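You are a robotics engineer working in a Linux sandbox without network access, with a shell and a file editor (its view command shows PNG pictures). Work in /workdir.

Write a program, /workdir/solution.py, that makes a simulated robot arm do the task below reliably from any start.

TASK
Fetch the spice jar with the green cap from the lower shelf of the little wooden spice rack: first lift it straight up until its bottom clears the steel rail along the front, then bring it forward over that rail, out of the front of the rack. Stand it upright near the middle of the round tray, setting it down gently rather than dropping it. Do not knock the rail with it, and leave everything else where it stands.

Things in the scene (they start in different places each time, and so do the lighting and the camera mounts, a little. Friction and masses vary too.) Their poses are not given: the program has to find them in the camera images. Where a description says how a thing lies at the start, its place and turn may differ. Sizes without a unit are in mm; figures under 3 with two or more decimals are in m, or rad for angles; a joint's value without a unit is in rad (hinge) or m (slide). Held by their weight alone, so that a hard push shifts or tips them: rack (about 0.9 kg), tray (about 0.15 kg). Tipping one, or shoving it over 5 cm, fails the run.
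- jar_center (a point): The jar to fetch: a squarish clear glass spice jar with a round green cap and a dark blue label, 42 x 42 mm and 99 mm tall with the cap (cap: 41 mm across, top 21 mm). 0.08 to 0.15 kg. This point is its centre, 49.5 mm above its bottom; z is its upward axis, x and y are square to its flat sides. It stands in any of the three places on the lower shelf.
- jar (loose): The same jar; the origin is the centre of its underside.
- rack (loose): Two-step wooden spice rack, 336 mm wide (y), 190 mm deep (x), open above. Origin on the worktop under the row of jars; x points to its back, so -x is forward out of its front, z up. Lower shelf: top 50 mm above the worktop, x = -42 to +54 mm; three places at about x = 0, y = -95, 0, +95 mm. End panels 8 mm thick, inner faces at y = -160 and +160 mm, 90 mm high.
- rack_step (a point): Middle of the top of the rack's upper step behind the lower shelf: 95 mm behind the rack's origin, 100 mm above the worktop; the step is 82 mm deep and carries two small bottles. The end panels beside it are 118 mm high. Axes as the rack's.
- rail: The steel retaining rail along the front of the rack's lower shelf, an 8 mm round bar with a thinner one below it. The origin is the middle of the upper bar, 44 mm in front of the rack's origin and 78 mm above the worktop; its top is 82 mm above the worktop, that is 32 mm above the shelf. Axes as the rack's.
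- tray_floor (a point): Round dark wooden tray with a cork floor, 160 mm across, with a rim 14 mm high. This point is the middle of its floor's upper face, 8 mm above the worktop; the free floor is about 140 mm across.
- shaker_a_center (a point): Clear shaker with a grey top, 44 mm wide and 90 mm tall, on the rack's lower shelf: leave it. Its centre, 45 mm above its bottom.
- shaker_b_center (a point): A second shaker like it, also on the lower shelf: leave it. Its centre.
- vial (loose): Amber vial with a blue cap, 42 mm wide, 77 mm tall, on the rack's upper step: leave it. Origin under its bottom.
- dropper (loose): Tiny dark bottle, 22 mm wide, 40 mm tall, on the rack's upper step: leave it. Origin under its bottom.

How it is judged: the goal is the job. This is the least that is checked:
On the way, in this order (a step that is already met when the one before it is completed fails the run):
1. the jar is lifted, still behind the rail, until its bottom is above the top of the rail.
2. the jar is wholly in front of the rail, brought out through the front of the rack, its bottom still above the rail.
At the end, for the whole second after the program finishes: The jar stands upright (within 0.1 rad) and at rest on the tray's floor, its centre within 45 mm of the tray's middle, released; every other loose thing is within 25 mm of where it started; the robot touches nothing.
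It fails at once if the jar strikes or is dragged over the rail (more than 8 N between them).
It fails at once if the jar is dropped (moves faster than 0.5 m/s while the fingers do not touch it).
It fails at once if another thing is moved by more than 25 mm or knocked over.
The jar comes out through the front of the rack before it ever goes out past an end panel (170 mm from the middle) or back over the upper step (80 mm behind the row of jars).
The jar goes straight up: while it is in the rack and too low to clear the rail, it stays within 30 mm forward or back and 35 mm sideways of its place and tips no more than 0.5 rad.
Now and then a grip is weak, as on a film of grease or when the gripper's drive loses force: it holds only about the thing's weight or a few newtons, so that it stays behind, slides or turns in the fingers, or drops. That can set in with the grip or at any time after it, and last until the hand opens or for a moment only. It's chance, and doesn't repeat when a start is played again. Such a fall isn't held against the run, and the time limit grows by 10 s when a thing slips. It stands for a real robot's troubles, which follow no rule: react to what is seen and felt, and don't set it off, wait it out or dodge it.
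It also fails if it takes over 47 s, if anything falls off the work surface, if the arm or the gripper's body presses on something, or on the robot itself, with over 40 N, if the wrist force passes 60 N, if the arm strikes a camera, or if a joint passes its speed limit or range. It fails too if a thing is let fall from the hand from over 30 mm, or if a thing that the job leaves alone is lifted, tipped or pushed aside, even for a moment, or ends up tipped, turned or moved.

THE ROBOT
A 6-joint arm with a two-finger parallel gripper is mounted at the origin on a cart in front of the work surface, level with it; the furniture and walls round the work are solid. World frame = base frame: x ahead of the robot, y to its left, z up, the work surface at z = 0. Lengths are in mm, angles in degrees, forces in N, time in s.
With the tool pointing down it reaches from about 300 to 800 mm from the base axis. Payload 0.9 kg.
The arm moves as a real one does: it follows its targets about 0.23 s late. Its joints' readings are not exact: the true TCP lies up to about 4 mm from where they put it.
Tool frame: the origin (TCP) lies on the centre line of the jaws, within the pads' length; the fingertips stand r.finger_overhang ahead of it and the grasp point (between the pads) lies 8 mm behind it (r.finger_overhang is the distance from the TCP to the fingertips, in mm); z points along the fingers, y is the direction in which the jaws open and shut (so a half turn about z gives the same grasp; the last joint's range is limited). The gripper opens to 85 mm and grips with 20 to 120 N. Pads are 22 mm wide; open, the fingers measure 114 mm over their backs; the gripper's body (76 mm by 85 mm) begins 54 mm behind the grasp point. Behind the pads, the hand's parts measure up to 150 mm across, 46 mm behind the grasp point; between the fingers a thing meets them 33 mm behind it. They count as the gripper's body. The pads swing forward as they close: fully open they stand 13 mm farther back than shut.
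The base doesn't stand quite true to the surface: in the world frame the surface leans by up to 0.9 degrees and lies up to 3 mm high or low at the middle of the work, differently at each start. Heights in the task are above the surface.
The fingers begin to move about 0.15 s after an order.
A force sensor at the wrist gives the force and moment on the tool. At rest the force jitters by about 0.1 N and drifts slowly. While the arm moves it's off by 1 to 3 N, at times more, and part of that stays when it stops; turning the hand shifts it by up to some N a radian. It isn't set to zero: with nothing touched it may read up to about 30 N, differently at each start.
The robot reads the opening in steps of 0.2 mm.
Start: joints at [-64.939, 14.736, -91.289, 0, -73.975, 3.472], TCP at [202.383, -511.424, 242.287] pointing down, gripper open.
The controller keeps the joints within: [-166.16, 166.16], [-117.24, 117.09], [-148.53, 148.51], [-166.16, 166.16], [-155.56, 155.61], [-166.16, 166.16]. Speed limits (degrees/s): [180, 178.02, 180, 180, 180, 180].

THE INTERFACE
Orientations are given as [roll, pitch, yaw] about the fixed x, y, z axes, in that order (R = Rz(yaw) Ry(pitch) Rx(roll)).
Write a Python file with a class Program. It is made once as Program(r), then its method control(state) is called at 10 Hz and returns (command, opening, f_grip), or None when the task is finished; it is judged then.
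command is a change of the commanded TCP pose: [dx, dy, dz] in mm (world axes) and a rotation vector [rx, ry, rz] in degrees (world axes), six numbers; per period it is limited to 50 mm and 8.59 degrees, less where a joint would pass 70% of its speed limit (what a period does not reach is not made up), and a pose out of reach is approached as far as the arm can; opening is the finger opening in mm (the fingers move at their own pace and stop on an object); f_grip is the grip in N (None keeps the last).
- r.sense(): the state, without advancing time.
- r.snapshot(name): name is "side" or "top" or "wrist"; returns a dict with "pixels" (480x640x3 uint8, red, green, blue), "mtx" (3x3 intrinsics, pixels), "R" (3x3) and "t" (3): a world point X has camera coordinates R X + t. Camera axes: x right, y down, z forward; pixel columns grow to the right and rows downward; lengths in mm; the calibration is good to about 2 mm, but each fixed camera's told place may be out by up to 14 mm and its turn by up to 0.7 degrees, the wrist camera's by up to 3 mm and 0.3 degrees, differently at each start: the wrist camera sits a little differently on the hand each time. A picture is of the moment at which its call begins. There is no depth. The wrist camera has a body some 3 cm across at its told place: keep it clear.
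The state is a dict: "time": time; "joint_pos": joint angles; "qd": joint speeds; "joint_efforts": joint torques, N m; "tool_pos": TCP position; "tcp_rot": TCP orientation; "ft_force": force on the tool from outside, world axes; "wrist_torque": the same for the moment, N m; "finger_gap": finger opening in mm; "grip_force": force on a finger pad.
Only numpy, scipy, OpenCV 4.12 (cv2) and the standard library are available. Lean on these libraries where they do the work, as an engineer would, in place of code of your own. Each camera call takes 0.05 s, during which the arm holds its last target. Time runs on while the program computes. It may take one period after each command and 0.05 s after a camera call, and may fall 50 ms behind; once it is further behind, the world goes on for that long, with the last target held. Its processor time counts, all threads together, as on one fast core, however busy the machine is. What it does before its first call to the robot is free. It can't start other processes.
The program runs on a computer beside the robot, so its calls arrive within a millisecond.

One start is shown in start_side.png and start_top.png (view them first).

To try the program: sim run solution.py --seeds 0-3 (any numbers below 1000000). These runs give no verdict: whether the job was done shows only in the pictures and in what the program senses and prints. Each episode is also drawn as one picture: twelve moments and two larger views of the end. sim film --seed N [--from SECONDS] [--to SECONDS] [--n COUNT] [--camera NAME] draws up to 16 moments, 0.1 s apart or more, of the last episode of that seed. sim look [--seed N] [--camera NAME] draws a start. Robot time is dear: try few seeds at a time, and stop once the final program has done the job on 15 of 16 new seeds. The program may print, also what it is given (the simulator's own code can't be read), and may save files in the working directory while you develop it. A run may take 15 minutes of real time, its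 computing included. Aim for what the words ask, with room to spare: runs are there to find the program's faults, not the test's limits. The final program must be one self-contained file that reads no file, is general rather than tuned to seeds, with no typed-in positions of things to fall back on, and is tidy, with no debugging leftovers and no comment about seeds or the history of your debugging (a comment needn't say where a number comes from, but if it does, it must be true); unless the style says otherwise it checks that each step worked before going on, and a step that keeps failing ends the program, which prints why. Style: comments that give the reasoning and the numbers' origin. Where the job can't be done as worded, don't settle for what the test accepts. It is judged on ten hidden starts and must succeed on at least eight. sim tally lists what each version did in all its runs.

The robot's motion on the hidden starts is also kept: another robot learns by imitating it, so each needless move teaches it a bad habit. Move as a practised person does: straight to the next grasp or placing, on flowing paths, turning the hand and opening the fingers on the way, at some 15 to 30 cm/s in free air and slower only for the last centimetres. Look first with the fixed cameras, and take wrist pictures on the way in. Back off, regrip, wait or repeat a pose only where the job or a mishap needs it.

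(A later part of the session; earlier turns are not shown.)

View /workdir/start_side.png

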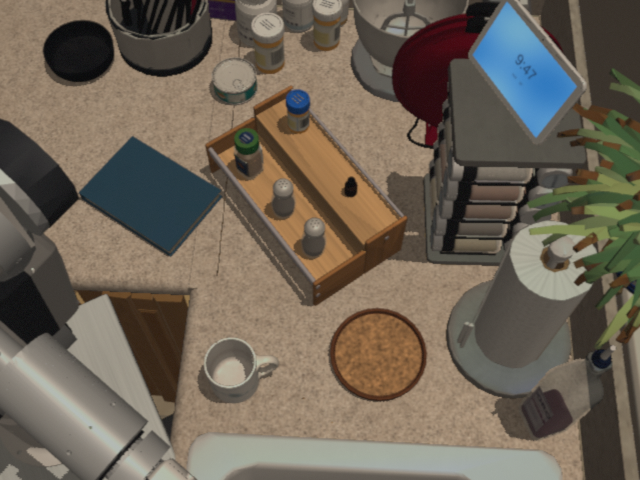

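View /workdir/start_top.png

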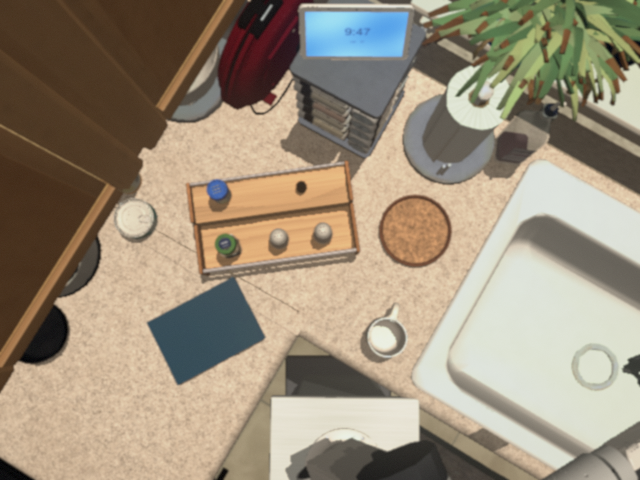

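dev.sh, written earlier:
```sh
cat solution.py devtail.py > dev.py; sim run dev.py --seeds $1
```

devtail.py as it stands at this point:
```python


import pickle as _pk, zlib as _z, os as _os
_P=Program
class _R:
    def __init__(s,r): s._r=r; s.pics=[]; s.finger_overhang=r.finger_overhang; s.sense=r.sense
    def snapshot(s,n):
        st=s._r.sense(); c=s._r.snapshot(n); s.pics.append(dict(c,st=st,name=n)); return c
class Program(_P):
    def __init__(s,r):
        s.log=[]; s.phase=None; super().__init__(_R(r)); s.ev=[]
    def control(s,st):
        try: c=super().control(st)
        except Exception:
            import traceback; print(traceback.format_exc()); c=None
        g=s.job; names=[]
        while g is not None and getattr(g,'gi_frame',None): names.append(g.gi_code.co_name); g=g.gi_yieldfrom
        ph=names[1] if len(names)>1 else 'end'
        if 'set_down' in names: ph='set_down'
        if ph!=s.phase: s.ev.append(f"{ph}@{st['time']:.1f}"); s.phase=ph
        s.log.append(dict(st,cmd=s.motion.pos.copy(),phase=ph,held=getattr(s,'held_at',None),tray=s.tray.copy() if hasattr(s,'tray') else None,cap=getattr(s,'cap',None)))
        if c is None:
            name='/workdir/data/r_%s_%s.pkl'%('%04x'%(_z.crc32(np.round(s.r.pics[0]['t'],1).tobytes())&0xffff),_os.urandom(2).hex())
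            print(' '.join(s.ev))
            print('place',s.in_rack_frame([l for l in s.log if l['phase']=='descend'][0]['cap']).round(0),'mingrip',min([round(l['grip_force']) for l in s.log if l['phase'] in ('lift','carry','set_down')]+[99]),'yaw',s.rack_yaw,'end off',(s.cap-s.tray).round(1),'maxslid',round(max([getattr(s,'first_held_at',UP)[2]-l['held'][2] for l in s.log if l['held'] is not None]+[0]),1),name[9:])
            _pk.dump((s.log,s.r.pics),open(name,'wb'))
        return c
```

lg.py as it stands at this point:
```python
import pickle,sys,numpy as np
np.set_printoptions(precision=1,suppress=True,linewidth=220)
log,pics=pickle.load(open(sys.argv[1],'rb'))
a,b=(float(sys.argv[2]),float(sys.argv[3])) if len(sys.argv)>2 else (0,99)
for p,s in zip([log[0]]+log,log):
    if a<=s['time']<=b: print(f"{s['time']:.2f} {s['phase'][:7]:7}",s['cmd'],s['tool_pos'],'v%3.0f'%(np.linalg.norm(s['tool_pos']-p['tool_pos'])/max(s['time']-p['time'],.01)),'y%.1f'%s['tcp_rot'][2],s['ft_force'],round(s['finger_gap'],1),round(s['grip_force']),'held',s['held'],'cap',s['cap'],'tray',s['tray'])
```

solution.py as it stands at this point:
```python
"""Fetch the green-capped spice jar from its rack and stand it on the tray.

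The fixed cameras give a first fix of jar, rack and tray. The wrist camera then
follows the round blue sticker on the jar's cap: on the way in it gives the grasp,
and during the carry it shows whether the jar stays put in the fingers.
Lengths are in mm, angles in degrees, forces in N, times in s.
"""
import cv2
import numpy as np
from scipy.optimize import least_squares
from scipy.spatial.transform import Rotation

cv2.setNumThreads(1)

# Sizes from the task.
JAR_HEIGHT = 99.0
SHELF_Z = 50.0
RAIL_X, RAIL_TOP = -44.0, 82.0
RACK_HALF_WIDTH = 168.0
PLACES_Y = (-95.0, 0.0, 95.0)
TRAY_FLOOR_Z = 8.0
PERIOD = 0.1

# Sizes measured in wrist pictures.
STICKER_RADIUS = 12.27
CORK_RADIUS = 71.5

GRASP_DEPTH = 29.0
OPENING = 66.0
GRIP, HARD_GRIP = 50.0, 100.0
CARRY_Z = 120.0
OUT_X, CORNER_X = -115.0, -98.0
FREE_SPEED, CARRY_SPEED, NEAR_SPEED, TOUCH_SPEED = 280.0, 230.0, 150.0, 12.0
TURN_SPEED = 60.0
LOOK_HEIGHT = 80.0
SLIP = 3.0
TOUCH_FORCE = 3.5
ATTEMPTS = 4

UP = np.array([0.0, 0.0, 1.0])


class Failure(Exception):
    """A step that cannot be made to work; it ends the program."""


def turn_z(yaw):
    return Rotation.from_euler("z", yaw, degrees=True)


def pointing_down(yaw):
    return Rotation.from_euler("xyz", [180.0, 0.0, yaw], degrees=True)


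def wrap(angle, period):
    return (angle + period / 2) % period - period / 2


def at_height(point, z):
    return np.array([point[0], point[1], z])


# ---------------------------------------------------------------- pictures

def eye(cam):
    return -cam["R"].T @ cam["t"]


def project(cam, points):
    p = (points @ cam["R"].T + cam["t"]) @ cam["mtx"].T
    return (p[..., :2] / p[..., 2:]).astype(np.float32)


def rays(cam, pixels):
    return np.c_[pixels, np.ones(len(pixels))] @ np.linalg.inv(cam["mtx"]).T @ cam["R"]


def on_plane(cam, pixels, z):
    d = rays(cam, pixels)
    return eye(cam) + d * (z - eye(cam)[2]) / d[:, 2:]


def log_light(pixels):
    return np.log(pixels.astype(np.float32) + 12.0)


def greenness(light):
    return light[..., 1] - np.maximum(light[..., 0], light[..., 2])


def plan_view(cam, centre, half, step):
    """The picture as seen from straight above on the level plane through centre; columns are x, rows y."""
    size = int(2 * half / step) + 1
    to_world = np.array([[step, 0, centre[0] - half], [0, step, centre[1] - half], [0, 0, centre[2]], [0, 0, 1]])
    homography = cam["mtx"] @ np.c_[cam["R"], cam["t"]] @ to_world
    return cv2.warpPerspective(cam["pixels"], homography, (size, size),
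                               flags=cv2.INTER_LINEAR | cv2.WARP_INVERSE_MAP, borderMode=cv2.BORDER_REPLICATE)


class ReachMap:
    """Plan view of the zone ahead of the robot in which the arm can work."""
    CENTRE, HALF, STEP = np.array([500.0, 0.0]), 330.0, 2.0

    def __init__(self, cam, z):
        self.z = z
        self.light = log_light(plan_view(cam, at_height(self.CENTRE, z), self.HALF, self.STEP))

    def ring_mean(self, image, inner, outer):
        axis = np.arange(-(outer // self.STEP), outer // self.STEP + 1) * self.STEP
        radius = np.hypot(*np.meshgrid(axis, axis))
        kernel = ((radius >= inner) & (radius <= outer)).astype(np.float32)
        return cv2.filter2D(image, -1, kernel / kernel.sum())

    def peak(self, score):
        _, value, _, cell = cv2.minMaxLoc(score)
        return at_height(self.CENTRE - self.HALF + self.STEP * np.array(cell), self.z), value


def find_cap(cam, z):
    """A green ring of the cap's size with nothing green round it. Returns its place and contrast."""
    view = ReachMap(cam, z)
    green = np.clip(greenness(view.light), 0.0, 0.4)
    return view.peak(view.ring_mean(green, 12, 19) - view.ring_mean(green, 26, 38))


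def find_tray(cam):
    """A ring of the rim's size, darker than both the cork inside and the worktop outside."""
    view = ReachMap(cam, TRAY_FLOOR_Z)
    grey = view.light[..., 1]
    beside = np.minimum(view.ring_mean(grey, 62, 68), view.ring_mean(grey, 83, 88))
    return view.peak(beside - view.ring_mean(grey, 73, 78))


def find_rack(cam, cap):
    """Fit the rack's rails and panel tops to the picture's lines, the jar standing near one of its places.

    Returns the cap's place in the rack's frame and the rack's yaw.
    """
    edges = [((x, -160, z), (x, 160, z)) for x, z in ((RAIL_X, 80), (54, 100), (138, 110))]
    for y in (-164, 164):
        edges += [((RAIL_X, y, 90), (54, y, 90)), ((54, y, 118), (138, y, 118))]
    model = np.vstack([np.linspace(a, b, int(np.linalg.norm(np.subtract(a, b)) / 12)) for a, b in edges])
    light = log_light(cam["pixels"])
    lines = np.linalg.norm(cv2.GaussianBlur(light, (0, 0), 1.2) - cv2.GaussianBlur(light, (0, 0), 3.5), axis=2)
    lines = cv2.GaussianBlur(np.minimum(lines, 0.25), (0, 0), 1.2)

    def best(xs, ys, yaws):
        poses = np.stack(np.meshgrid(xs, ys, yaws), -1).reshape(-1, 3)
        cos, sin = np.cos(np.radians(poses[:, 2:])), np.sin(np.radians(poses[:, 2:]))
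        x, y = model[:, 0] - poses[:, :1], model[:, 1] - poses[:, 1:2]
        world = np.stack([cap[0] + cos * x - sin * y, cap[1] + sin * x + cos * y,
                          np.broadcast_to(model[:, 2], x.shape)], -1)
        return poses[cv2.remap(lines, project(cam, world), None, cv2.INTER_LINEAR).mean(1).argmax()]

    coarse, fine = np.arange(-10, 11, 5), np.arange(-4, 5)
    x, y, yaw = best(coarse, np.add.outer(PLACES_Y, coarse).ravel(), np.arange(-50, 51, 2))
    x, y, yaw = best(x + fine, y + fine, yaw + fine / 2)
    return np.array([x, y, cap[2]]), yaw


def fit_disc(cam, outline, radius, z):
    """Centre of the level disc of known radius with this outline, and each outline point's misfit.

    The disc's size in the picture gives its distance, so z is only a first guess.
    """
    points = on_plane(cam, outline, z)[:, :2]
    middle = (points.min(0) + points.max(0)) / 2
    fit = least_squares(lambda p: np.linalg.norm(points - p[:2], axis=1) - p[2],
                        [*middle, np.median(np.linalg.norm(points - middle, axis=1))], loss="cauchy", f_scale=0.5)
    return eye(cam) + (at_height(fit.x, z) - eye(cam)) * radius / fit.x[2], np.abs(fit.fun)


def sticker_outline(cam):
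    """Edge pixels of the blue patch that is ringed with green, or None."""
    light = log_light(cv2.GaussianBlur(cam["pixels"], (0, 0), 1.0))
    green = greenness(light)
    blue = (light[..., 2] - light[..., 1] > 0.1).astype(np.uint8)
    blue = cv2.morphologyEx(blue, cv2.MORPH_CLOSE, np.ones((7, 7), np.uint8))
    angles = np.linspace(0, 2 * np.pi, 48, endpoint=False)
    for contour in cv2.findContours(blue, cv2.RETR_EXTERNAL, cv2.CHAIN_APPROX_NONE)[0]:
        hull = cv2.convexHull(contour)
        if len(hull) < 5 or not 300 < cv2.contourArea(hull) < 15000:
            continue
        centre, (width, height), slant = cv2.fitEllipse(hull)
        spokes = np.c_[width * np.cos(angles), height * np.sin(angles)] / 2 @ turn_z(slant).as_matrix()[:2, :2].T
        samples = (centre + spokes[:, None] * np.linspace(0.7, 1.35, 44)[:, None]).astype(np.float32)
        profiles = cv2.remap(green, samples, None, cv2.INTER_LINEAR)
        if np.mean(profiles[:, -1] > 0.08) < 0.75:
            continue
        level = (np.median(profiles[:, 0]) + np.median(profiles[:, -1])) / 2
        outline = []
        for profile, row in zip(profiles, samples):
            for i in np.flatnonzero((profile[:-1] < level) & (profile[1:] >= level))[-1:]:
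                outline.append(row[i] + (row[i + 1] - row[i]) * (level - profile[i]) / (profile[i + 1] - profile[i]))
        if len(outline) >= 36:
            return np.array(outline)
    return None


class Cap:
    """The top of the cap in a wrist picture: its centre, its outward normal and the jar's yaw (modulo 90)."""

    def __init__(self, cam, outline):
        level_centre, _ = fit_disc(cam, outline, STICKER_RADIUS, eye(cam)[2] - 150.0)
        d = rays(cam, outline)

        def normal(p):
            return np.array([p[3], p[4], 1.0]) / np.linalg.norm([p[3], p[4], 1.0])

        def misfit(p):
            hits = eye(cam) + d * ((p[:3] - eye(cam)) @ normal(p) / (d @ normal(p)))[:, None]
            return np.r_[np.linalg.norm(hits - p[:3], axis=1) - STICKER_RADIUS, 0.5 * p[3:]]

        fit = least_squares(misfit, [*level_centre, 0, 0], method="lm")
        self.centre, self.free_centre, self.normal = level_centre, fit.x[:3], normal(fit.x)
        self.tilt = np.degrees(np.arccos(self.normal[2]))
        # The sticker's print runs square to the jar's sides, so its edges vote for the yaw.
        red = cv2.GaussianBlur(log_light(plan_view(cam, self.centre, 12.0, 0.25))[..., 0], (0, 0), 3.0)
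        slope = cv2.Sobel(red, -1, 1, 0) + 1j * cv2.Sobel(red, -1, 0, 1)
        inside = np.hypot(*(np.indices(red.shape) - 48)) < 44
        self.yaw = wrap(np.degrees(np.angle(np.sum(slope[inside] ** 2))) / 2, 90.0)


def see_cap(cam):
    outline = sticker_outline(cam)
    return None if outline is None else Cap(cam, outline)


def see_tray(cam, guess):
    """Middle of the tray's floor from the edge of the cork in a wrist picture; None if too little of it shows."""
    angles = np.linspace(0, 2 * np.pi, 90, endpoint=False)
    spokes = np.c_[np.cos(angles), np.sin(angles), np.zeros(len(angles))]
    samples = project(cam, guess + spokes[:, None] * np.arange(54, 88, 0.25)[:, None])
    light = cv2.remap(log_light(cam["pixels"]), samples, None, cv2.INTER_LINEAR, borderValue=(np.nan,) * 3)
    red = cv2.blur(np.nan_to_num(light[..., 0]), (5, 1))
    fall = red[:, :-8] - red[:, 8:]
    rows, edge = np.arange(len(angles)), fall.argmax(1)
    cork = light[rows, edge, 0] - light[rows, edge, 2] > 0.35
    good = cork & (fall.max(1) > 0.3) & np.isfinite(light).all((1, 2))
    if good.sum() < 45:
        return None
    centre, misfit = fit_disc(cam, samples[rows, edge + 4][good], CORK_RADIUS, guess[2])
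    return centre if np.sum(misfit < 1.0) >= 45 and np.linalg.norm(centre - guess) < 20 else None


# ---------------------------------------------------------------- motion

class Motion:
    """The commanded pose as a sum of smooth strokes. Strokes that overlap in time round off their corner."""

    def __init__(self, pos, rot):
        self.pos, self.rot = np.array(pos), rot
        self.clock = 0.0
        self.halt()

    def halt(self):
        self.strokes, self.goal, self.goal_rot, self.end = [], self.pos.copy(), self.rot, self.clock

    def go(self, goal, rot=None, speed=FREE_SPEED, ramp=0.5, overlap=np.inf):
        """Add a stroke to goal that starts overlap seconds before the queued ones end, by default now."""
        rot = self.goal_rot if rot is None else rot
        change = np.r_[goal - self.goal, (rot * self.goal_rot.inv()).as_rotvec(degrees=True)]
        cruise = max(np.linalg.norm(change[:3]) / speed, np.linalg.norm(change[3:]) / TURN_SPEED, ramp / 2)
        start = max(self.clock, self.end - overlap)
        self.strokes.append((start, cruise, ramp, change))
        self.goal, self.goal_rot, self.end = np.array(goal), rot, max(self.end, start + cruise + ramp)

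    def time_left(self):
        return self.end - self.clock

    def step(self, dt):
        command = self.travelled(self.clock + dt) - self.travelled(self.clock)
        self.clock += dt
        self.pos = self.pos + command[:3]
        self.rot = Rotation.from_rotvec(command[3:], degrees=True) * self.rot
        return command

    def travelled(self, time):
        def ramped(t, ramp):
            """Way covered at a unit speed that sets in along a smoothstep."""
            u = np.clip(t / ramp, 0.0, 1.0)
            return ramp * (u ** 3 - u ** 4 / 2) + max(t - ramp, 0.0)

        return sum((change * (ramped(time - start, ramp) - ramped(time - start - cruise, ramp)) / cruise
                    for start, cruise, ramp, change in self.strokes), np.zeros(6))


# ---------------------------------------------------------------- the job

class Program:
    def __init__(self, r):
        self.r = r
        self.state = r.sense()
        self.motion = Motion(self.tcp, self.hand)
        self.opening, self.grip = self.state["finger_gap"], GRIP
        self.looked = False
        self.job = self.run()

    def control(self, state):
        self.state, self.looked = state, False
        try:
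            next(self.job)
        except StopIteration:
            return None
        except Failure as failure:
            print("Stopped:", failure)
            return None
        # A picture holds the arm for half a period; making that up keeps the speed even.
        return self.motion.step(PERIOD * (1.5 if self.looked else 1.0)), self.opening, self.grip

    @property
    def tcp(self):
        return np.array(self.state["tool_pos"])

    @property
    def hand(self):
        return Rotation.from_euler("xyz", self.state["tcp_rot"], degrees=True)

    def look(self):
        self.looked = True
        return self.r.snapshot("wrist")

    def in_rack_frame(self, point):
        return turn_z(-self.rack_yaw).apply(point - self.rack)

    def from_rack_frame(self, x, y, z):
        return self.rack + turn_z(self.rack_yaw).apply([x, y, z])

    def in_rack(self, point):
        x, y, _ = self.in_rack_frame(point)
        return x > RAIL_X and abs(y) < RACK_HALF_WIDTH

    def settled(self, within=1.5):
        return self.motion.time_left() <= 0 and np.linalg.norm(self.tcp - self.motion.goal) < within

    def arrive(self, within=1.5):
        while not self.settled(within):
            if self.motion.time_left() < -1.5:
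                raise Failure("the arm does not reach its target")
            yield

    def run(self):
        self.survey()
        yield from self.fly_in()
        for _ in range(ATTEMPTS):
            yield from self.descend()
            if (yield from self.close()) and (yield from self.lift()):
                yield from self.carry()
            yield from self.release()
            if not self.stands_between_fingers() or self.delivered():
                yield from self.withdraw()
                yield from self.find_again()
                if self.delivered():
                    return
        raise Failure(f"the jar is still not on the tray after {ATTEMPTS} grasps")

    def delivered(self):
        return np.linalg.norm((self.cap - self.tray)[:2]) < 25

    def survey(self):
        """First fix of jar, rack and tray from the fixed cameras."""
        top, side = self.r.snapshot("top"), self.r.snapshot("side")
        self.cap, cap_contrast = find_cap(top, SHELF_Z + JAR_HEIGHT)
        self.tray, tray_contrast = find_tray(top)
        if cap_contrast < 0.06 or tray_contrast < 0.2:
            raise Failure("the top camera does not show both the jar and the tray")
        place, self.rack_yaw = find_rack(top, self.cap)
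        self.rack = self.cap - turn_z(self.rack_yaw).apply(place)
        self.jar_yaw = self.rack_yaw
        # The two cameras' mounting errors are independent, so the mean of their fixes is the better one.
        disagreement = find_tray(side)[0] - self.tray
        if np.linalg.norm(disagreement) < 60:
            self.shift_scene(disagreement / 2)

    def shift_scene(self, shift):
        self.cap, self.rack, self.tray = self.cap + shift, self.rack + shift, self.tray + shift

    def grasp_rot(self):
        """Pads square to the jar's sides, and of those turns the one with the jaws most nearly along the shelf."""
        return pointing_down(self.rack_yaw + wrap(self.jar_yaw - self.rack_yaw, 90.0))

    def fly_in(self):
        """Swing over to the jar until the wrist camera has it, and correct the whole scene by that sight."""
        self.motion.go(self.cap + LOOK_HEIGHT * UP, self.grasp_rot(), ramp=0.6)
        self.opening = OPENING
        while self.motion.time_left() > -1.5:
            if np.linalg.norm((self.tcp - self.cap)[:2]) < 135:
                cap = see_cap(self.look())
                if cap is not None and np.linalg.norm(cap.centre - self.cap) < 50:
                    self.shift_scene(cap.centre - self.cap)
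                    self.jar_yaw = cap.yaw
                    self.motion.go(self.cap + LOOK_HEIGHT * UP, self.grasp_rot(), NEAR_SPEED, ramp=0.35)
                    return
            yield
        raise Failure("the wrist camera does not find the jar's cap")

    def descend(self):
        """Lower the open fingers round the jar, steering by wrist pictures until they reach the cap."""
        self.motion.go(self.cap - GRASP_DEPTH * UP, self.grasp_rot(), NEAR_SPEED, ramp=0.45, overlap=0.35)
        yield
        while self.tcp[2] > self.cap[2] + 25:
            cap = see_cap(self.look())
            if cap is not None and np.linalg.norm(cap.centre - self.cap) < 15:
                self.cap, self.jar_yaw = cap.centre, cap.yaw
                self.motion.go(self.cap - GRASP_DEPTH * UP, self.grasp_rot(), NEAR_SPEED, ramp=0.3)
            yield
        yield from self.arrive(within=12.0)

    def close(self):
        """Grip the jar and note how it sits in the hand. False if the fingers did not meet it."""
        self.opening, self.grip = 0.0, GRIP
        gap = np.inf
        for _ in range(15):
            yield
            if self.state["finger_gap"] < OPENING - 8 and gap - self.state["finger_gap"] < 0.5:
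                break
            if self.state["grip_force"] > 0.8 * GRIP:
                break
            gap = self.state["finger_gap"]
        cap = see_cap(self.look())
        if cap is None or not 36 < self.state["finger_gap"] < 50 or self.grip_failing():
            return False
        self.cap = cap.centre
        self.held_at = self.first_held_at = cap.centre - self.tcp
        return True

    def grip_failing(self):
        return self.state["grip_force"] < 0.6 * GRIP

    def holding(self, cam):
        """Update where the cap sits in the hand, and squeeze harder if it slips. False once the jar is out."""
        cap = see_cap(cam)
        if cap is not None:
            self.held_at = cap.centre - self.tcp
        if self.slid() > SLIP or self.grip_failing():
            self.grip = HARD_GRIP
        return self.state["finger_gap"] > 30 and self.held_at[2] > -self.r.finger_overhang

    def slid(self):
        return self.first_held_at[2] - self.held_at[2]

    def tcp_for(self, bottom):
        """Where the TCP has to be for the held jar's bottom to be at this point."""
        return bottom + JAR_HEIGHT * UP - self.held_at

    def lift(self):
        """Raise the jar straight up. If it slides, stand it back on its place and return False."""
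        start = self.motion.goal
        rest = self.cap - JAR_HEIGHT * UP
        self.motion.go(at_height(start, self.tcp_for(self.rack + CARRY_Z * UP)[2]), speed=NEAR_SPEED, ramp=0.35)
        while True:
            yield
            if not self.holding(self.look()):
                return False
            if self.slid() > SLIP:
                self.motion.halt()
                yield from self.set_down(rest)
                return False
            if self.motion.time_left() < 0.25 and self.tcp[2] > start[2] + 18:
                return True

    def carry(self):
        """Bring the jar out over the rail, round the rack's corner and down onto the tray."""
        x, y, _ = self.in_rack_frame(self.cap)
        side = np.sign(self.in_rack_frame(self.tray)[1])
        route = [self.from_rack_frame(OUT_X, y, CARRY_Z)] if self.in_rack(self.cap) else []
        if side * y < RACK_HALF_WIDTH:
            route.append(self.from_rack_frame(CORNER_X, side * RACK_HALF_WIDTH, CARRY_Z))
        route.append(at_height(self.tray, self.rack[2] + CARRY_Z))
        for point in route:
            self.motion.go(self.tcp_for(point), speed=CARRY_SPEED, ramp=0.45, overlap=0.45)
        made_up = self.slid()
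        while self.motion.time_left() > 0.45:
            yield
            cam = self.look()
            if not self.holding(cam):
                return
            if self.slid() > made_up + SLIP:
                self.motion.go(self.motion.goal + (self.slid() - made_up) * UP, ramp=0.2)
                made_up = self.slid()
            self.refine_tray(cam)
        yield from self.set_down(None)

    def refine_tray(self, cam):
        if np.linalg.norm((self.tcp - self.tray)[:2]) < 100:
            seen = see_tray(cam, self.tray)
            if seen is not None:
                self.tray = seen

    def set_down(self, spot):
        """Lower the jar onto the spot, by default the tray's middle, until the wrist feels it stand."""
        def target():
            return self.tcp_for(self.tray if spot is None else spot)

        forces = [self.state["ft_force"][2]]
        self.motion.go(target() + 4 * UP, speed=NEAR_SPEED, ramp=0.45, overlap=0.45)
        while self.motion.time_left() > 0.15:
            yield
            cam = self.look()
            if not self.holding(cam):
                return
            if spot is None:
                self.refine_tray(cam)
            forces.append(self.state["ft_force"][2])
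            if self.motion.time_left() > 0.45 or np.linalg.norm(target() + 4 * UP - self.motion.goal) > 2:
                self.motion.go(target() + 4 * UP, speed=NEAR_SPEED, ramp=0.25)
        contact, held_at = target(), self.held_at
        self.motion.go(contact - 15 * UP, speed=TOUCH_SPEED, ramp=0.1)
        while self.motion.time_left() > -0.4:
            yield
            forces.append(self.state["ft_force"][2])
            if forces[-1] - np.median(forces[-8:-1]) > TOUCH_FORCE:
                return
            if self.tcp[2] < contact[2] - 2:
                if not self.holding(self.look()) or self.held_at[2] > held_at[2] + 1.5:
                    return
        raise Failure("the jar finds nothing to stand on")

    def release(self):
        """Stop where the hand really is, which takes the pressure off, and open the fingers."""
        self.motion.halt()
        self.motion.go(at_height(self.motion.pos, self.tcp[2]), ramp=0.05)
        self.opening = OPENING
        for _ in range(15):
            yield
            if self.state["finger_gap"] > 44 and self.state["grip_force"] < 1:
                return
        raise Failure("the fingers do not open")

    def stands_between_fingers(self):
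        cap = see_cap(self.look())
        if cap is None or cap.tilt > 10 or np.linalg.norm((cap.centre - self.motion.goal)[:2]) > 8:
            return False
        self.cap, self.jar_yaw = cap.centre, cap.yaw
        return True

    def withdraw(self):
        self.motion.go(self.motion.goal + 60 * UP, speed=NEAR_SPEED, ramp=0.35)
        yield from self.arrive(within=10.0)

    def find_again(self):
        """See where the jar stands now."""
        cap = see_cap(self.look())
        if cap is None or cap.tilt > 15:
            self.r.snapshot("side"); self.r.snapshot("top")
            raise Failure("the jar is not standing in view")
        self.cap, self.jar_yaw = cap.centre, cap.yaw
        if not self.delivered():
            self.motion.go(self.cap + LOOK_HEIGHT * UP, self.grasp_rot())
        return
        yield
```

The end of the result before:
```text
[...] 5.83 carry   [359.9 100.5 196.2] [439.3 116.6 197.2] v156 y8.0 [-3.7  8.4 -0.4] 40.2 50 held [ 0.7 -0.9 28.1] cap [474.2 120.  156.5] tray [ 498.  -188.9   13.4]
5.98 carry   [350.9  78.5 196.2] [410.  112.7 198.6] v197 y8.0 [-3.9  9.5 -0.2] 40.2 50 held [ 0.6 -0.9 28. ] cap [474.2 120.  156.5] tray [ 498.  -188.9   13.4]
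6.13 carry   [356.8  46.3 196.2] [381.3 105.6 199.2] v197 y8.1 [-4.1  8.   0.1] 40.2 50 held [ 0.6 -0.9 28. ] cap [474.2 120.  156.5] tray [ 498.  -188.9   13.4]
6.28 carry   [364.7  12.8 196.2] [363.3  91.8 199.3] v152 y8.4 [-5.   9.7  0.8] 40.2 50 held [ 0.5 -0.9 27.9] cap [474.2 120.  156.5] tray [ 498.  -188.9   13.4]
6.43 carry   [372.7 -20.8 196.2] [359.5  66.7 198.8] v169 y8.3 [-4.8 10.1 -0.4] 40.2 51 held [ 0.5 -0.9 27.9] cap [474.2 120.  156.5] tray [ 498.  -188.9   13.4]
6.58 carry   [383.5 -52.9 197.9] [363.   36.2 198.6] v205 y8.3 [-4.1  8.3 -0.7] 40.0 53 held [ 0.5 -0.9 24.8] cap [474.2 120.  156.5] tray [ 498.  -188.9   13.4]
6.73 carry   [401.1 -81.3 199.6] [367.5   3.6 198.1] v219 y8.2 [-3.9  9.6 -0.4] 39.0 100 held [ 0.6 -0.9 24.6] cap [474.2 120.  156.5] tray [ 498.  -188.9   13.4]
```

```bash
cd /workdir; python3 - <<'E'
s=open('devtail.py').read()
s=s.replace("s.pics.append(dict(c,st=st,name=n)); return c","s.pics.append(dict(c,st=st,name=n)); s.put(s.pics[-1]); return c\n    def put(s,x):\n        if not hasattr(s,'f'):\n            s.name='/workdir/data/r_%s_%s.pk'%('%04x'%(_z.crc32(np.round(s.pics[0]['t'],1).tobytes())&0xffff),_os.urandom(2).hex()); s.f=open(s.name,'wb')\n        _pk.dump(x,s.f); s.f.flush()")
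s=s.replace("        if c is None:\n            name=","        s.r.put(s.log[-1])\n        if c is None:\n            name=s.r.name #").replace("            _pk.dump((s.log,s.r.pics),open(name,'wb'))\n","")
open('devtail.py','w').write(s)
E
cat > ld.py <<'E'
import pickle
def load(f):
    if f.endswith('pkl'): return pickle.load(open(f,'rb'))
    log,pics=[],[]
    with open(f,'rb') as h:
        while True:
            try: x=pickle.load(h)
            except Exception: return log,pics
            (pics if 'pixels' in x else log).append(x)
E
sed -i "s/log,pics=pickle.load(open(sys.argv\[1\],'rb'))/from ld import load; log,pics=load(sys.argv[1])/" lg.py show.py
sh dev.sh 11;sh dev.sh 15; for f in data/*.pk; do echo $f; python3 lg.py $f 6.3 10 | sed 's/cap .*tray/tray/'; done
```

```text
seed 11: stopped at 8.97 s: the force at the wrist passed 60 N (8.97 s, 0.07 s of it while the program computed)
  peaks (forces smoothed over 0.04 s; joint_speed as a share of its limit): {'wrist_N': 62.85, 'joint_speed': 0.25}
seed 11 drawn, picture: /workdir/pics/film_31_11.png
1 run
seed 15: stopped at 7.84 s: the force at the wrist passed 60 N (7.84 s, 0.06 s of it while the program computed)
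  peaks (forces smoothed over 0.04 s; joint_speed as a share of its limit): {'wrist_N': 60.3, 'joint_speed': 0.22}
seed 15 drawn, picture: /workdir/pics/film_32_15.png
1 run
data/r_6419_f932.pk
6.36 carry   [457.8 -73.2 165.2] [392.  -11.3 167.4] v186 y0.9 [-2.3 -0.6  2.1] 40.4 50 held [ 1.5  2.7 32. ] tray [ 522.3 -122.2  -13.8]
6.51 carry   [484.5 -95.1 165.2] [413.7 -34.5 167.6] v211 y0.8 [-2.  -1.6  1.3] 40.4 50 held [ 1.5  2.7 32. ] tray [ 522.3 -122.2  -13.8]
6.66 set_dow [ 507.6 -114.   163.1] [439.7 -56.8 167.8] v229 y0.8 [-1.9 -1.5  2.1] 40.4 50 held [ 1.3  2.7 31.9] tray [ 522.3 -122.2  -13.8]
6.81 set_dow [ 519.2 -123.5  151.9] [465.9 -78.8 167.8] v228 y0.8 [-2.3 -1.1  2. ] 40.4 50 held [ 1.3  2.7 31.9] tray [ 522.3 -122.2  -13.8]
6.96 set_dow [ 520.9 -124.8  131.5] [490.2 -99.2 166.4] v212 y0.8 [-2.5 -0.4  2.8] 40.4 50 held [ 1.2  2.7 31.9] tray [ 522.3 -122.2  -13.8]
7.11 set_dow [ 520.9 -124.8  109. ] [ 506.1 -113.7  159.2] v151 y0.8 [-1.6 -1.6  3. ] 40.4 50 held [ 1.5  2.7 31.9] tray [ 522.3 -122.2  -13.8]
7.26 set_dow [ 520.8 -124.8   86.4] [ 515.2 -121.   144. ] v128 y0.8 [-1.4 -1.7  2.5] 40.4 50 held [ 1.4  2.7 31.9] tray [ 522.3 -122.2  -13.8]
7.41 set_dow [ 520.8 -124.8   67.4] [ 521.4 -124.1  125.4] v132 y0.8 [-1.1 -1.4  2.4] 40.4 50 held [ 1.2  2.7 31.7] tray [ 522.3 -122.2  -13.8]
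7.56 set_dow [ 520.9 -124.8   58.3] [ 522.  -124.8  103. ] v150 y0.9 [-2.3 -1.   2.5] 40.4 50 held [ 1.3  2.7 31.8] tray [ 522.3 -122.2  -13.8]
7.71 set_dow [ 520.9 -124.8   56. ] [ 521.4 -125.    81.9] v140 y0.9 [-1.9 -1.8  2. ] 40.4 50 held [ 1.4  2.7 31.9] tray [ 522.3 -122.2  -13.8]
data/r_f926_e220.pk
6.32 carry   [332.6 136.8 163.2] [359.5 197.1 165.7] v188 y-7.4 [-5.3  3.8 -5.4] 40.2 50 held [ 0.8 -0.7 30.8] tray [ 485.4 -156.9  -17. ]
6.47 carry   [334.7 102.4 163.2] [341.8 183.  165.7] v151 y-7.2 [-6.1  4.4 -5.9] 40.2 50 held [ 0.7 -0.8 30.8] tray [ 485.4 -156.9  -17. ]
6.62 carry   [336.8  68.  163.2] [336.3 157.5 165.6] v174 y-7.1 [-5.6  4.8 -5. ] 40.2 50 held [ 0.6 -0.8 30.7] tray [ 485.4 -156.9  -17. ]
6.77 carry   [338.9  33.5 163.2] [336.3 125.9 165.3] v211 y-7.2 [-5.   4.3 -5. ] 40.2 50 held [ 0.6 -0.8 30.7] tray [ 485.4 -156.9  -17. ]
6.92 carry   [341.2  -0.8 163.2] [337.9  92.3 165.2] v224 y-7.2 [-4.   2.9 -4. ] 40.2 50 held [ 0.5 -0.8 30.7] tray [ 485.4 -156.9  -17. ]
7.07 carry   [348.7 -32.5 163.2] [340.1  58.1 165.1] v228 y-7.2 [-5.1  3.8 -5. ] 40.2 50 held [ 0.5 -0.8 30.7] tray [ 485.4 -156.9  -17. ]
7.22 carry   [367.5 -58.5 163.2] [342.5  23.9 165.1] v228 y-7.3 [-4.3  3.3 -5.1] 40.2 50 held [ 0.5 -0.8 30.7] tray [ 485.4 -156.9  -17. ]
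7.37 carry   [393.5 -80.8 163.2] [345.   -8.8 164.9] v219 y-7.3 [-5.7  3.7 -6.5] 40.2 50 held [ 0.6 -0.8 30.7] tray [ 485.4 -156.9  -17. ]
7.52 carry   [ 420.  -102.8  163.2] [356.8 -37.2 165.6] v205 y-7.3 [-6.8  3.6 -5.5] 40.2 50 held [ 0.7 -0.8 30.8] tray [ 485.4 -156.9  -17. ]
7.67 carry   [ 446.6 -124.8  163.2] [377.  -61.9 166.1] v212 y-7.3 [-5.3  4.2 -5. ] 40.2 50 held [ 0.7 -0.8 30.8] tray [ 485.4 -156.9  -17. ]
7.82 set_dow [ 470.2 -144.3  161.1] [401.3 -84.7 166.4] v222 y-7.3 [-5.2  3.5 -4.1] 40.2 50 held [ 0.8 -0.8 30.8] tray [ 485.4 -156.9  -17. ]
7.97 set_dow [ 482.7 -154.6  149.9] [ 428.  -107.1  166.5] v232 y-7.3 [-5.1  4.5 -4.6] 40.2 50 held [ 0.6 -0.7 30.7] tray [ 485.4 -156.9  -17. ]
8.12 set_dow [ 484.8 -156.2  129.6] [ 452.9 -127.8  165.1] v216 y-7.3 [-4.6  2.7 -4.4] 40.2 50 held [ 0.5 -0.7 30.6] tray [ 485.4 -156.9  -17. ]
8.27 set_dow [ 484.8 -156.2  107.1] [ 469.3 -142.8  157.9] v156 y-7.4 [-4.5  2.3 -4.3] 40.2 50 held [ 0.8 -0.8 30.8] tray [ 485.4 -156.9  -17. ]
8.42 set_dow [ 484.7 -156.2   84.5] [ 478.8 -150.8  143.1] v129 y-7.4 [-5.1  2.8 -4.3] 40.2 50 held [ 0.7 -0.7 30.7] tray [ 485.4 -156.9  -17. ]
8.57 set_dow [ 484.7 -156.2   65.5] [ 485. -155.  124.] v137 y-7.4 [-4.4  2.5 -4.4] 40.2 50 held [ 0.5 -0.7 30.6] tray [ 485.4 -156.9  -17. ]
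8.72 set_dow [ 484.7 -156.2   56.4] [ 486.2 -156.3  101.9] v148 y-7.4 [-5.3  3.5 -5. ] 40.2 50 held [ 0.6 -0.7 30.7] tray [ 485.4 -156.9  -17. ]
8.87 set_dow [ 484.7 -156.2   54.1] [ 485.7 -156.6   80.8] v141 y-7.4 [-4.3  2.9 -4.5] 40.2 50 held [ 0.7 -0.7 30.7] tray [ 485.4 -156.9  -17. ]
```

```bash
cd /workdir; cat > t.py <<'E'
from solution import *
from ld import load
import glob
np.set_printoptions(precision=1,suppress=True,linewidth=200)
out=[]
for f in sorted(glob.glob('data/r_*')):
    log,pics=load(f)
    tc=[s['time'] for s in log if s['phase']=='lift'][0]
    C=[(c,see_cap(c)) for c in pics if c['name']=='wrist' and c['st']['time']<=tc+.01]
    print(f,np.array([k.centre[2] if k else 0 for c,k in C]),np.array([k.tilt if k else 0 for c,k in C]))
    if f.endswith('pk'):
        for c,k in C[:3]:
            im=c['pixels'][...,::-1].copy(); o=sticker_outline(c)
            if o is not None:
                for p in o: im[min(479,int(round(p[1]))),max(0,int(round(p[0])))]=(0,0,255)
            out.append(im)
cv2.imwrite('a.png',np.vstack([np.hstack(out[:3]),np.hstack(out[3:6])]))
E
python3 t.py
```

View /workdir/a.png

```text
data/r_08d5_ed5a.pkl [151.5 151.8 151.8 151.5 151.6 152.1 152.8 153.9] [2.4 3.1 3.  3.2 2.4 2.1 1.8 1.1]
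data/r_0b50_114c.pkl [151.7 152.4 152.3 151.7 152.5 152.3 152.8 153.4 153.8] [2.7 3.3 4.  4.5 4.1 3.9 3.5 2.8 1.6]
data/r_118f_0058.pkl [146.7 146.5 147.1 146.9 147.  147.  147.7 148.8] [2.6 3.2 3.3 3.3 2.8 2.8 2.5 1.1]
data/r_3a55_fbf2.pkl [  0.  150.  150.7 150.6 150.8 150.9 151.2 151.7 152.5] [0.  4.2 4.3 4.6 4.6 4.2 4.2 3.5 1.9]
data/r_5417_463b.pkl [145.  146.5 147.4 148.2 149.8 149.7 150.  151.5] [1.  2.  3.2 3.9 3.2 3.1 3.8 1.3]
data/r_6419_f932.pk [127.2 136.1 135.8 142.2 145.7 145.9 146.1 150.5] [ 6.9  8.2 12.7 10.4  3.3  2.4  2.2  1. ]
data/r_7ce8_7837.pkl [149.5 149.6 149.7 149.2 149.2 149.4 149.9 150.5 151.4] [2.2 2.9 3.  3.2 3.  2.7 2.1 1.7 0.7]
data/r_8d22_b601.pkl [  0.  149.6 149.7 148.7 149.7 149.6 149.6 150.3 151.7] [0.  2.2 3.2 3.4 2.4 2.3 1.9 1.6 0.8]
data/r_8f4e_00f9.pkl [  0.  147.4 147.  145.1 147.2 147.5 147.4 147.9 148.3 150.2] [0.  1.7 1.9 4.5 3.1 2.9 3.1 3.1 2.5 1.2]
data/r_b519_1a4f.pkl [154.4 154.5 154.4 154.3 154.4 155.2 155.9 156.5] [2.3 2.6 3.8 3.4 3.2 2.9 1.9 0.5]
data/r_d84d_48f0.pkl [  0.  144.1 145.2 146.8 148.3 148.6 149.  149.5 151.3] [0.  1.9 2.  3.9 2.1 2.6 2.4 2.3 1. ]
data/r_e5a5_8013.pkl [152.  152.1 151.9 151.8 151.8 153.1 153.5 154.4] [2.1 3.1 3.2 3.4 3.3 2.4 2.4 1.4]
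data/r_f69e_309d.pkl [151.5 152.2 152.4 151.6 152.5 151.9 154.2   0.  155.1] [1.1 1.8 2.  1.8 2.7 3.4 2.8 0.  1.2]
data/r_f926_e220.pk [124.  129.5 131.6 136.6 141.6 142.4 142.7 146. ] [4.1 4.1 4.1 1.3 3.  4.5 4.7 1.7]
data/r_fab7_c8bb.pkl [148.5 148.2 148.1 147.8 147.8 147.9 148.5 149.3] [4.1 3.6 4.2 4.2 4.2 3.7 3.1 1.8]
data/r_fe40_f4bd.pkl [143.8 145.  145.9 147.1 148.  148.3 148.6 151.2] [1.8 1.4 0.7 1.1 2.  2.4 2.2 0.7]
```

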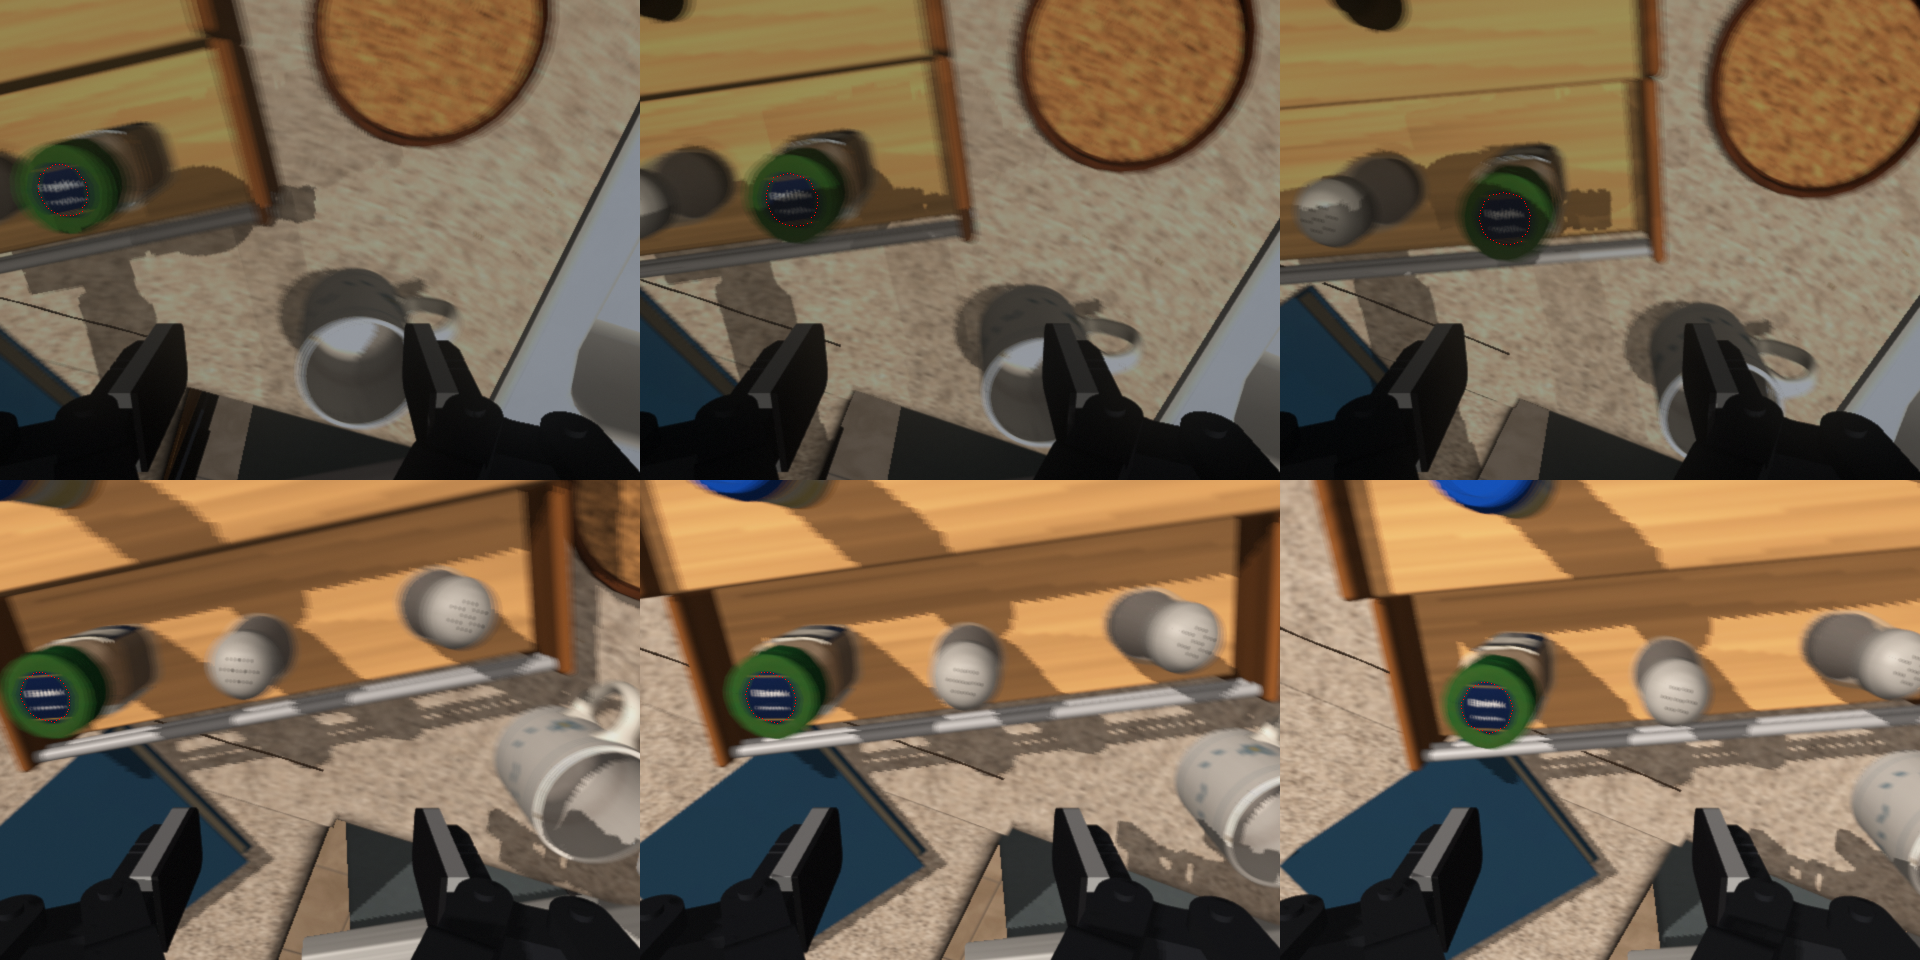

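```bash
cd /workdir; python3 - <<'E'
s=open('solution.py').read()
a=s.index("        profiles = cv2.remap(green, samples"); b=s.index("        if len(outline) >= 36")
s=s[:a]+'''        colours = cv2.remap(pixels, samples, None, cv2.INTER_LINEAR)
        if np.mean(greenness(log_light(colours[:, -1])) > 0.08) < 0.75:
            continue
        # Motion blur mixes colours linearly, so the half-way point of plain green minus blue stays on the edge.
        profiles = colours[..., 1] - colours[..., 2]
        levels = (profiles[:, :10].min(1) + profiles[:, -4:].mean(1)) / 2
        outline = []
        for profile, level, row in zip(profiles, levels, samples):
            for i in np.flatnonzero((profile[:-1] < level) & (profile[1:] >= level))[-1:]:
                outline.append(row[i] + (row[i + 1] - row[i]) * (level - profile[i]) / (profile[i + 1] - profile[i]))
'''+s[b:]
s=s.replace('''    light = log_light(cv2.GaussianBlur(cam["pixels"], (0, 0), 1.0))
    green = greenness(light)
''','''    pixels = cv2.GaussianBlur(cam["pixels"].astype(np.float32), (0, 0), 1.0)
    light = log_light(pixels)
''')
s=s.replace('''fit = least_squares(misfit, [*level_centre, 0, 0], method="lm")''','''fit = least_squares(misfit, [*level_centre, 0, 0], loss="soft_l1", f_scale=0.3, x_scale=[1, 1, 1, .03, .03], max_nfev=25)''')
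open('sol2.py','w').write(s)
E
cat > t.py <<'E'
from sol2 import *
from ld import load
import glob,time
np.set_printoptions(precision=1,suppress=True,linewidth=200)
for f in sorted(glob.glob('data/r_*')):
    log,pics=load(f)
    tc=[s['time'] for s in log if s['phase']=='lift'][0]
    t=time.process_time()
    C=[(c,see_cap(c)) for c in pics if c['name']=='wrist' and c['st']['time']<=tc+.01]
    t=(time.process_time()-t)/len(C)
    print(f[7:11],'%.3f'%t,np.array([k.centre[2] if k else 0 for c,k in C]),np.array([k.tilt if k else 0 for c,k in C]),np.array([k.yaw if k else 0 for c,k in C]))
    H=np.array([see_cap(c).centre[2]-c['st']['tool_pos'][2] for c in pics if c['name']=='wrist' and tc<=c['st']['time']<tc+3.5])
    g=log[-1]['tray'].copy(); g[2]=C[-1][1].centre[2]-141
    T=[see_tray(c,g) for c in pics if c['name']=='wrist' and c['st']['time']>tc and np.linalg.norm((c['st']['tool_pos']-g)[:2])<100]
    l=[s for s in log if s['phase'] in('let_go','release')]
    print('     held sd %.2f'%H.std(),'prior %.1f'%g[2],'tray',np.array([k[2] if k is not None else 0 for k in T]),'touch %.1f'%(l[0]['tool_pos'][2]+H[-1]-99 if l else 0))
E
python3 t.py
```

```text
08d5 0.010 [155.1 155.7 155.6 155.7 155.6 156.  155.5 155.1] [1.8 2.3 2.9 2.9 2.2 1.4 2.  0.7] [20.  21.  20.9 20.9 20.8 21.  21.  20.5]
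     held sd 0.09 prior 14.1 tray [10.5 10.4 11.1 11.1 11.1 10.9 10.7 10.7 10.4 10.6] touch 12.1
0b50 0.010 [152.9 156.4 156.1 155.3 155.8 156.1 155.7 155.4 154.8] [3.4 2.4 2.2 3.4 4.  2.6 2.1 2.4 1.5] [19.7 20.7 20.5 20.8 20.5 20.7 20.7 20.8 21.1]
     held sd 0.09 prior 13.8 tray [9.3 9.1 9.3 9.1 9.5 9.5 9.2 9.1 8.9 9.5] touch 10.1
118f 0.007 [150.9 150.5 150.9 150.9 151.3 150.8 150.8 149.9] [2.5 2.8 3.  2.  0.8 2.6 1.9 1. ] [-4.7 -4.7 -5.  -4.7 -4.2 -4.7 -3.9 -3.6]
     held sd 2.76 prior 8.9 tray [3.8 4.8 5.2 5.3 5.1 4.8 5.  4.8 4.6 4.8] touch 5.9
3a55 0.010 [  0.  153.5 155.1 154.2 154.1 154.2 154.1 154.2 153.5] [0.  2.1 2.3 3.1 3.3 2.9 2.8 2.7 1.6] [ 0.  -4.6 -4.9 -5.1 -4.9 -5.  -5.  -4.9 -4.5]
     held sd 0.08 prior 12.5 tray [15.1 14.5 14.5 14.4 14.  13.9 13.8 13.8 13.7 13.8] touch 15.0
5417 0.007 [151.5 152.1 152.6 151.4 154.1 155.9 153.6 152.6] [1.8 2.7 2.9 0.8 1.9 2.7 0.3 0.8] [-9.1 -9.2 -9.1 -8.8 -8.6 -8.  -8.6 -8.3]
     held sd 0.07 prior 11.6 tray [5.9 6.1 6.2 6.  5.5 5.3 5.3 5.2 5.4 6. ] touch 7.7
6419 0.010 [127.2 136.9 141.1 146.4 151.4 151.5 151.  151.6] [10.8 16.6 23.8 10.5  1.8  1.2  2.6  1. ] [-4.5 -4.5 -5.5 -5.1 -2.8  0.4  0.8  0.8]
     held sd 0.10 prior 10.6 tray [0.  0.  6.1 4.6 4.8 4.3 4.6] touch 0.0
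7ce8 0.007 [154.5 153.4 153.5 153.3 153.9 153.2 153.3 153.5 152.6] [4.  2.9 2.9 2.6 2.4 2.7 2.  1.2 0.5] [18.5 19.  19.4 19.7 19.8 20.5 20.5 20.  20.1]
     held sd 0.09 prior 11.6 tray [7.3 7.4 7.8 8.  7.9 7.9 7.7 7.8 7.9 7.9] touch 10.3
8d22 0.007 [  0.  153.9 153.6 152.4 154.4 154.3 153.4 153.3 152.7] [0.  1.6 2.6 1.8 1.8 3.7 1.6 1.5 0.5] [ 0.  -4.9 -4.9 -4.9 -5.1 -4.9 -5.  -4.7 -4.4]
     held sd 0.06 prior 11.7 tray [11.8 11.9 12.1 11.9 11.1 11.  11.  11.  11. ] touch 12.4
8f4e 0.007 [  0.  151.6 152.3 149.6 151.4 151.6 151.5 151.6 151.1 151.5] [0.  1.6 2.1 2.5 3.8 3.1 3.  2.6 4.1 0.9] [ 0.  31.6 32.5 30.7 31.7 31.7 31.7 31.8 31.8 32.3]
     held sd 0.10 prior 10.5 tray [ 9.1  9.7  9.7  9.8  9.7  9.9 10.1 10.3  9.8] touch 13.0
b519 0.007 [158.  158.  158.1 157.8 157.9 158.5 158.3 157.5] [1.8 2.1 2.3 3.1 1.9 1.9 1.8 0.4] [6.9 7.1 7.1 7.1 7.1 6.7 8.  7.9]
     held sd 1.70 prior 16.5 tray [14.3 15.1 15.4 15.4 15.1 14.9 14.8 14.7 14.3 14.9] touch 15.4
d84d 0.007 [  0.  150.5 151.3 153.7 152.7 153.  153.  152.7 152.5] [0.  3.2 3.2 1.5 2.3 2.  2.3 1.8 0.6] [ 0.  21.5 21.3 22.2 22.9 23.4 23.5 23.9 23.7]
     held sd 0.08 prior 11.5 tray [11.9 11.7 11.7 11.2 10.9 10.6 10.6 10.8 11.5] touch 11.7
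e5a5 0.008 [156.5 156.5 156.3 156.3 155.9 156.7 157.  155.7] [2.2 3.2 3.7 3.1 3.3 3.3 2.5 1.3] [16.  16.3 16.3 16.3 16.2 16.4 16.4 16.8]
     held sd 0.09 prior 14.7 tray [10.  10.2 10.1 10.2  9.9 10.   9.7 10.   9.7  9.8] touch 11.0
f69e 0.006 [154.8 155.9 156.8 155.  152.9 150.3   0.    0.  156.2] [ 2.3  2.1  1.4  4.2 10.3 15.9  0.   0.   0.8] [23.9 23.9 23.9 23.3 23.3 22.3  0.   0.  24.4]
     held sd 0.08 prior 15.2 tray [15.8 15.9 16.2 15.7 15.9 15.7 15.5 15.3 15.7] touch 16.9
f926 0.007 [134.  140.1 142.1 144.5 146.1 146.3 146.2 147.2] [3.3 0.9 2.1 2.8 3.2 4.2 3.  1.3] [-7.8 -8.5 -9.7 -9.8 -9.2 -8.3 -7.4 -7.6]
     held sd 0.09 prior 6.2 tray [0.  0.  0.  4.6 4.9 4.9 4.9] touch 0.0
fab7 0.008 [149.6 151.3 151.3 151.1 150.9 150.9 150.9 150.2] [0.8 3.  3.4 3.7 3.6 3.2 2.7 1.7] [ 0.  -0.1  0.1  0.1  0.1  0.2  0.2  0.7]
     held sd 0.10 prior 9.2 tray [7.8 7.7 7.5 7.4 7.2 7.  7.3 7.2 7.4 7. ] touch 8.7
fe40 0.007 [150.2 151.  151.3 152.1 152.5 152.1 151.4 152.4] [1.7 2.  2.9 2.8 1.9 2.7 3.1 0.5] [3.4 3.6 3.7 4.2 4.7 4.9 4.9 5.7]
     held sd 0.09 prior 11.4 tray [11.5 10.7 10.2  9.8  9.4  9.1  9.3  9.5  9.9  9.8] touch 12.8
```

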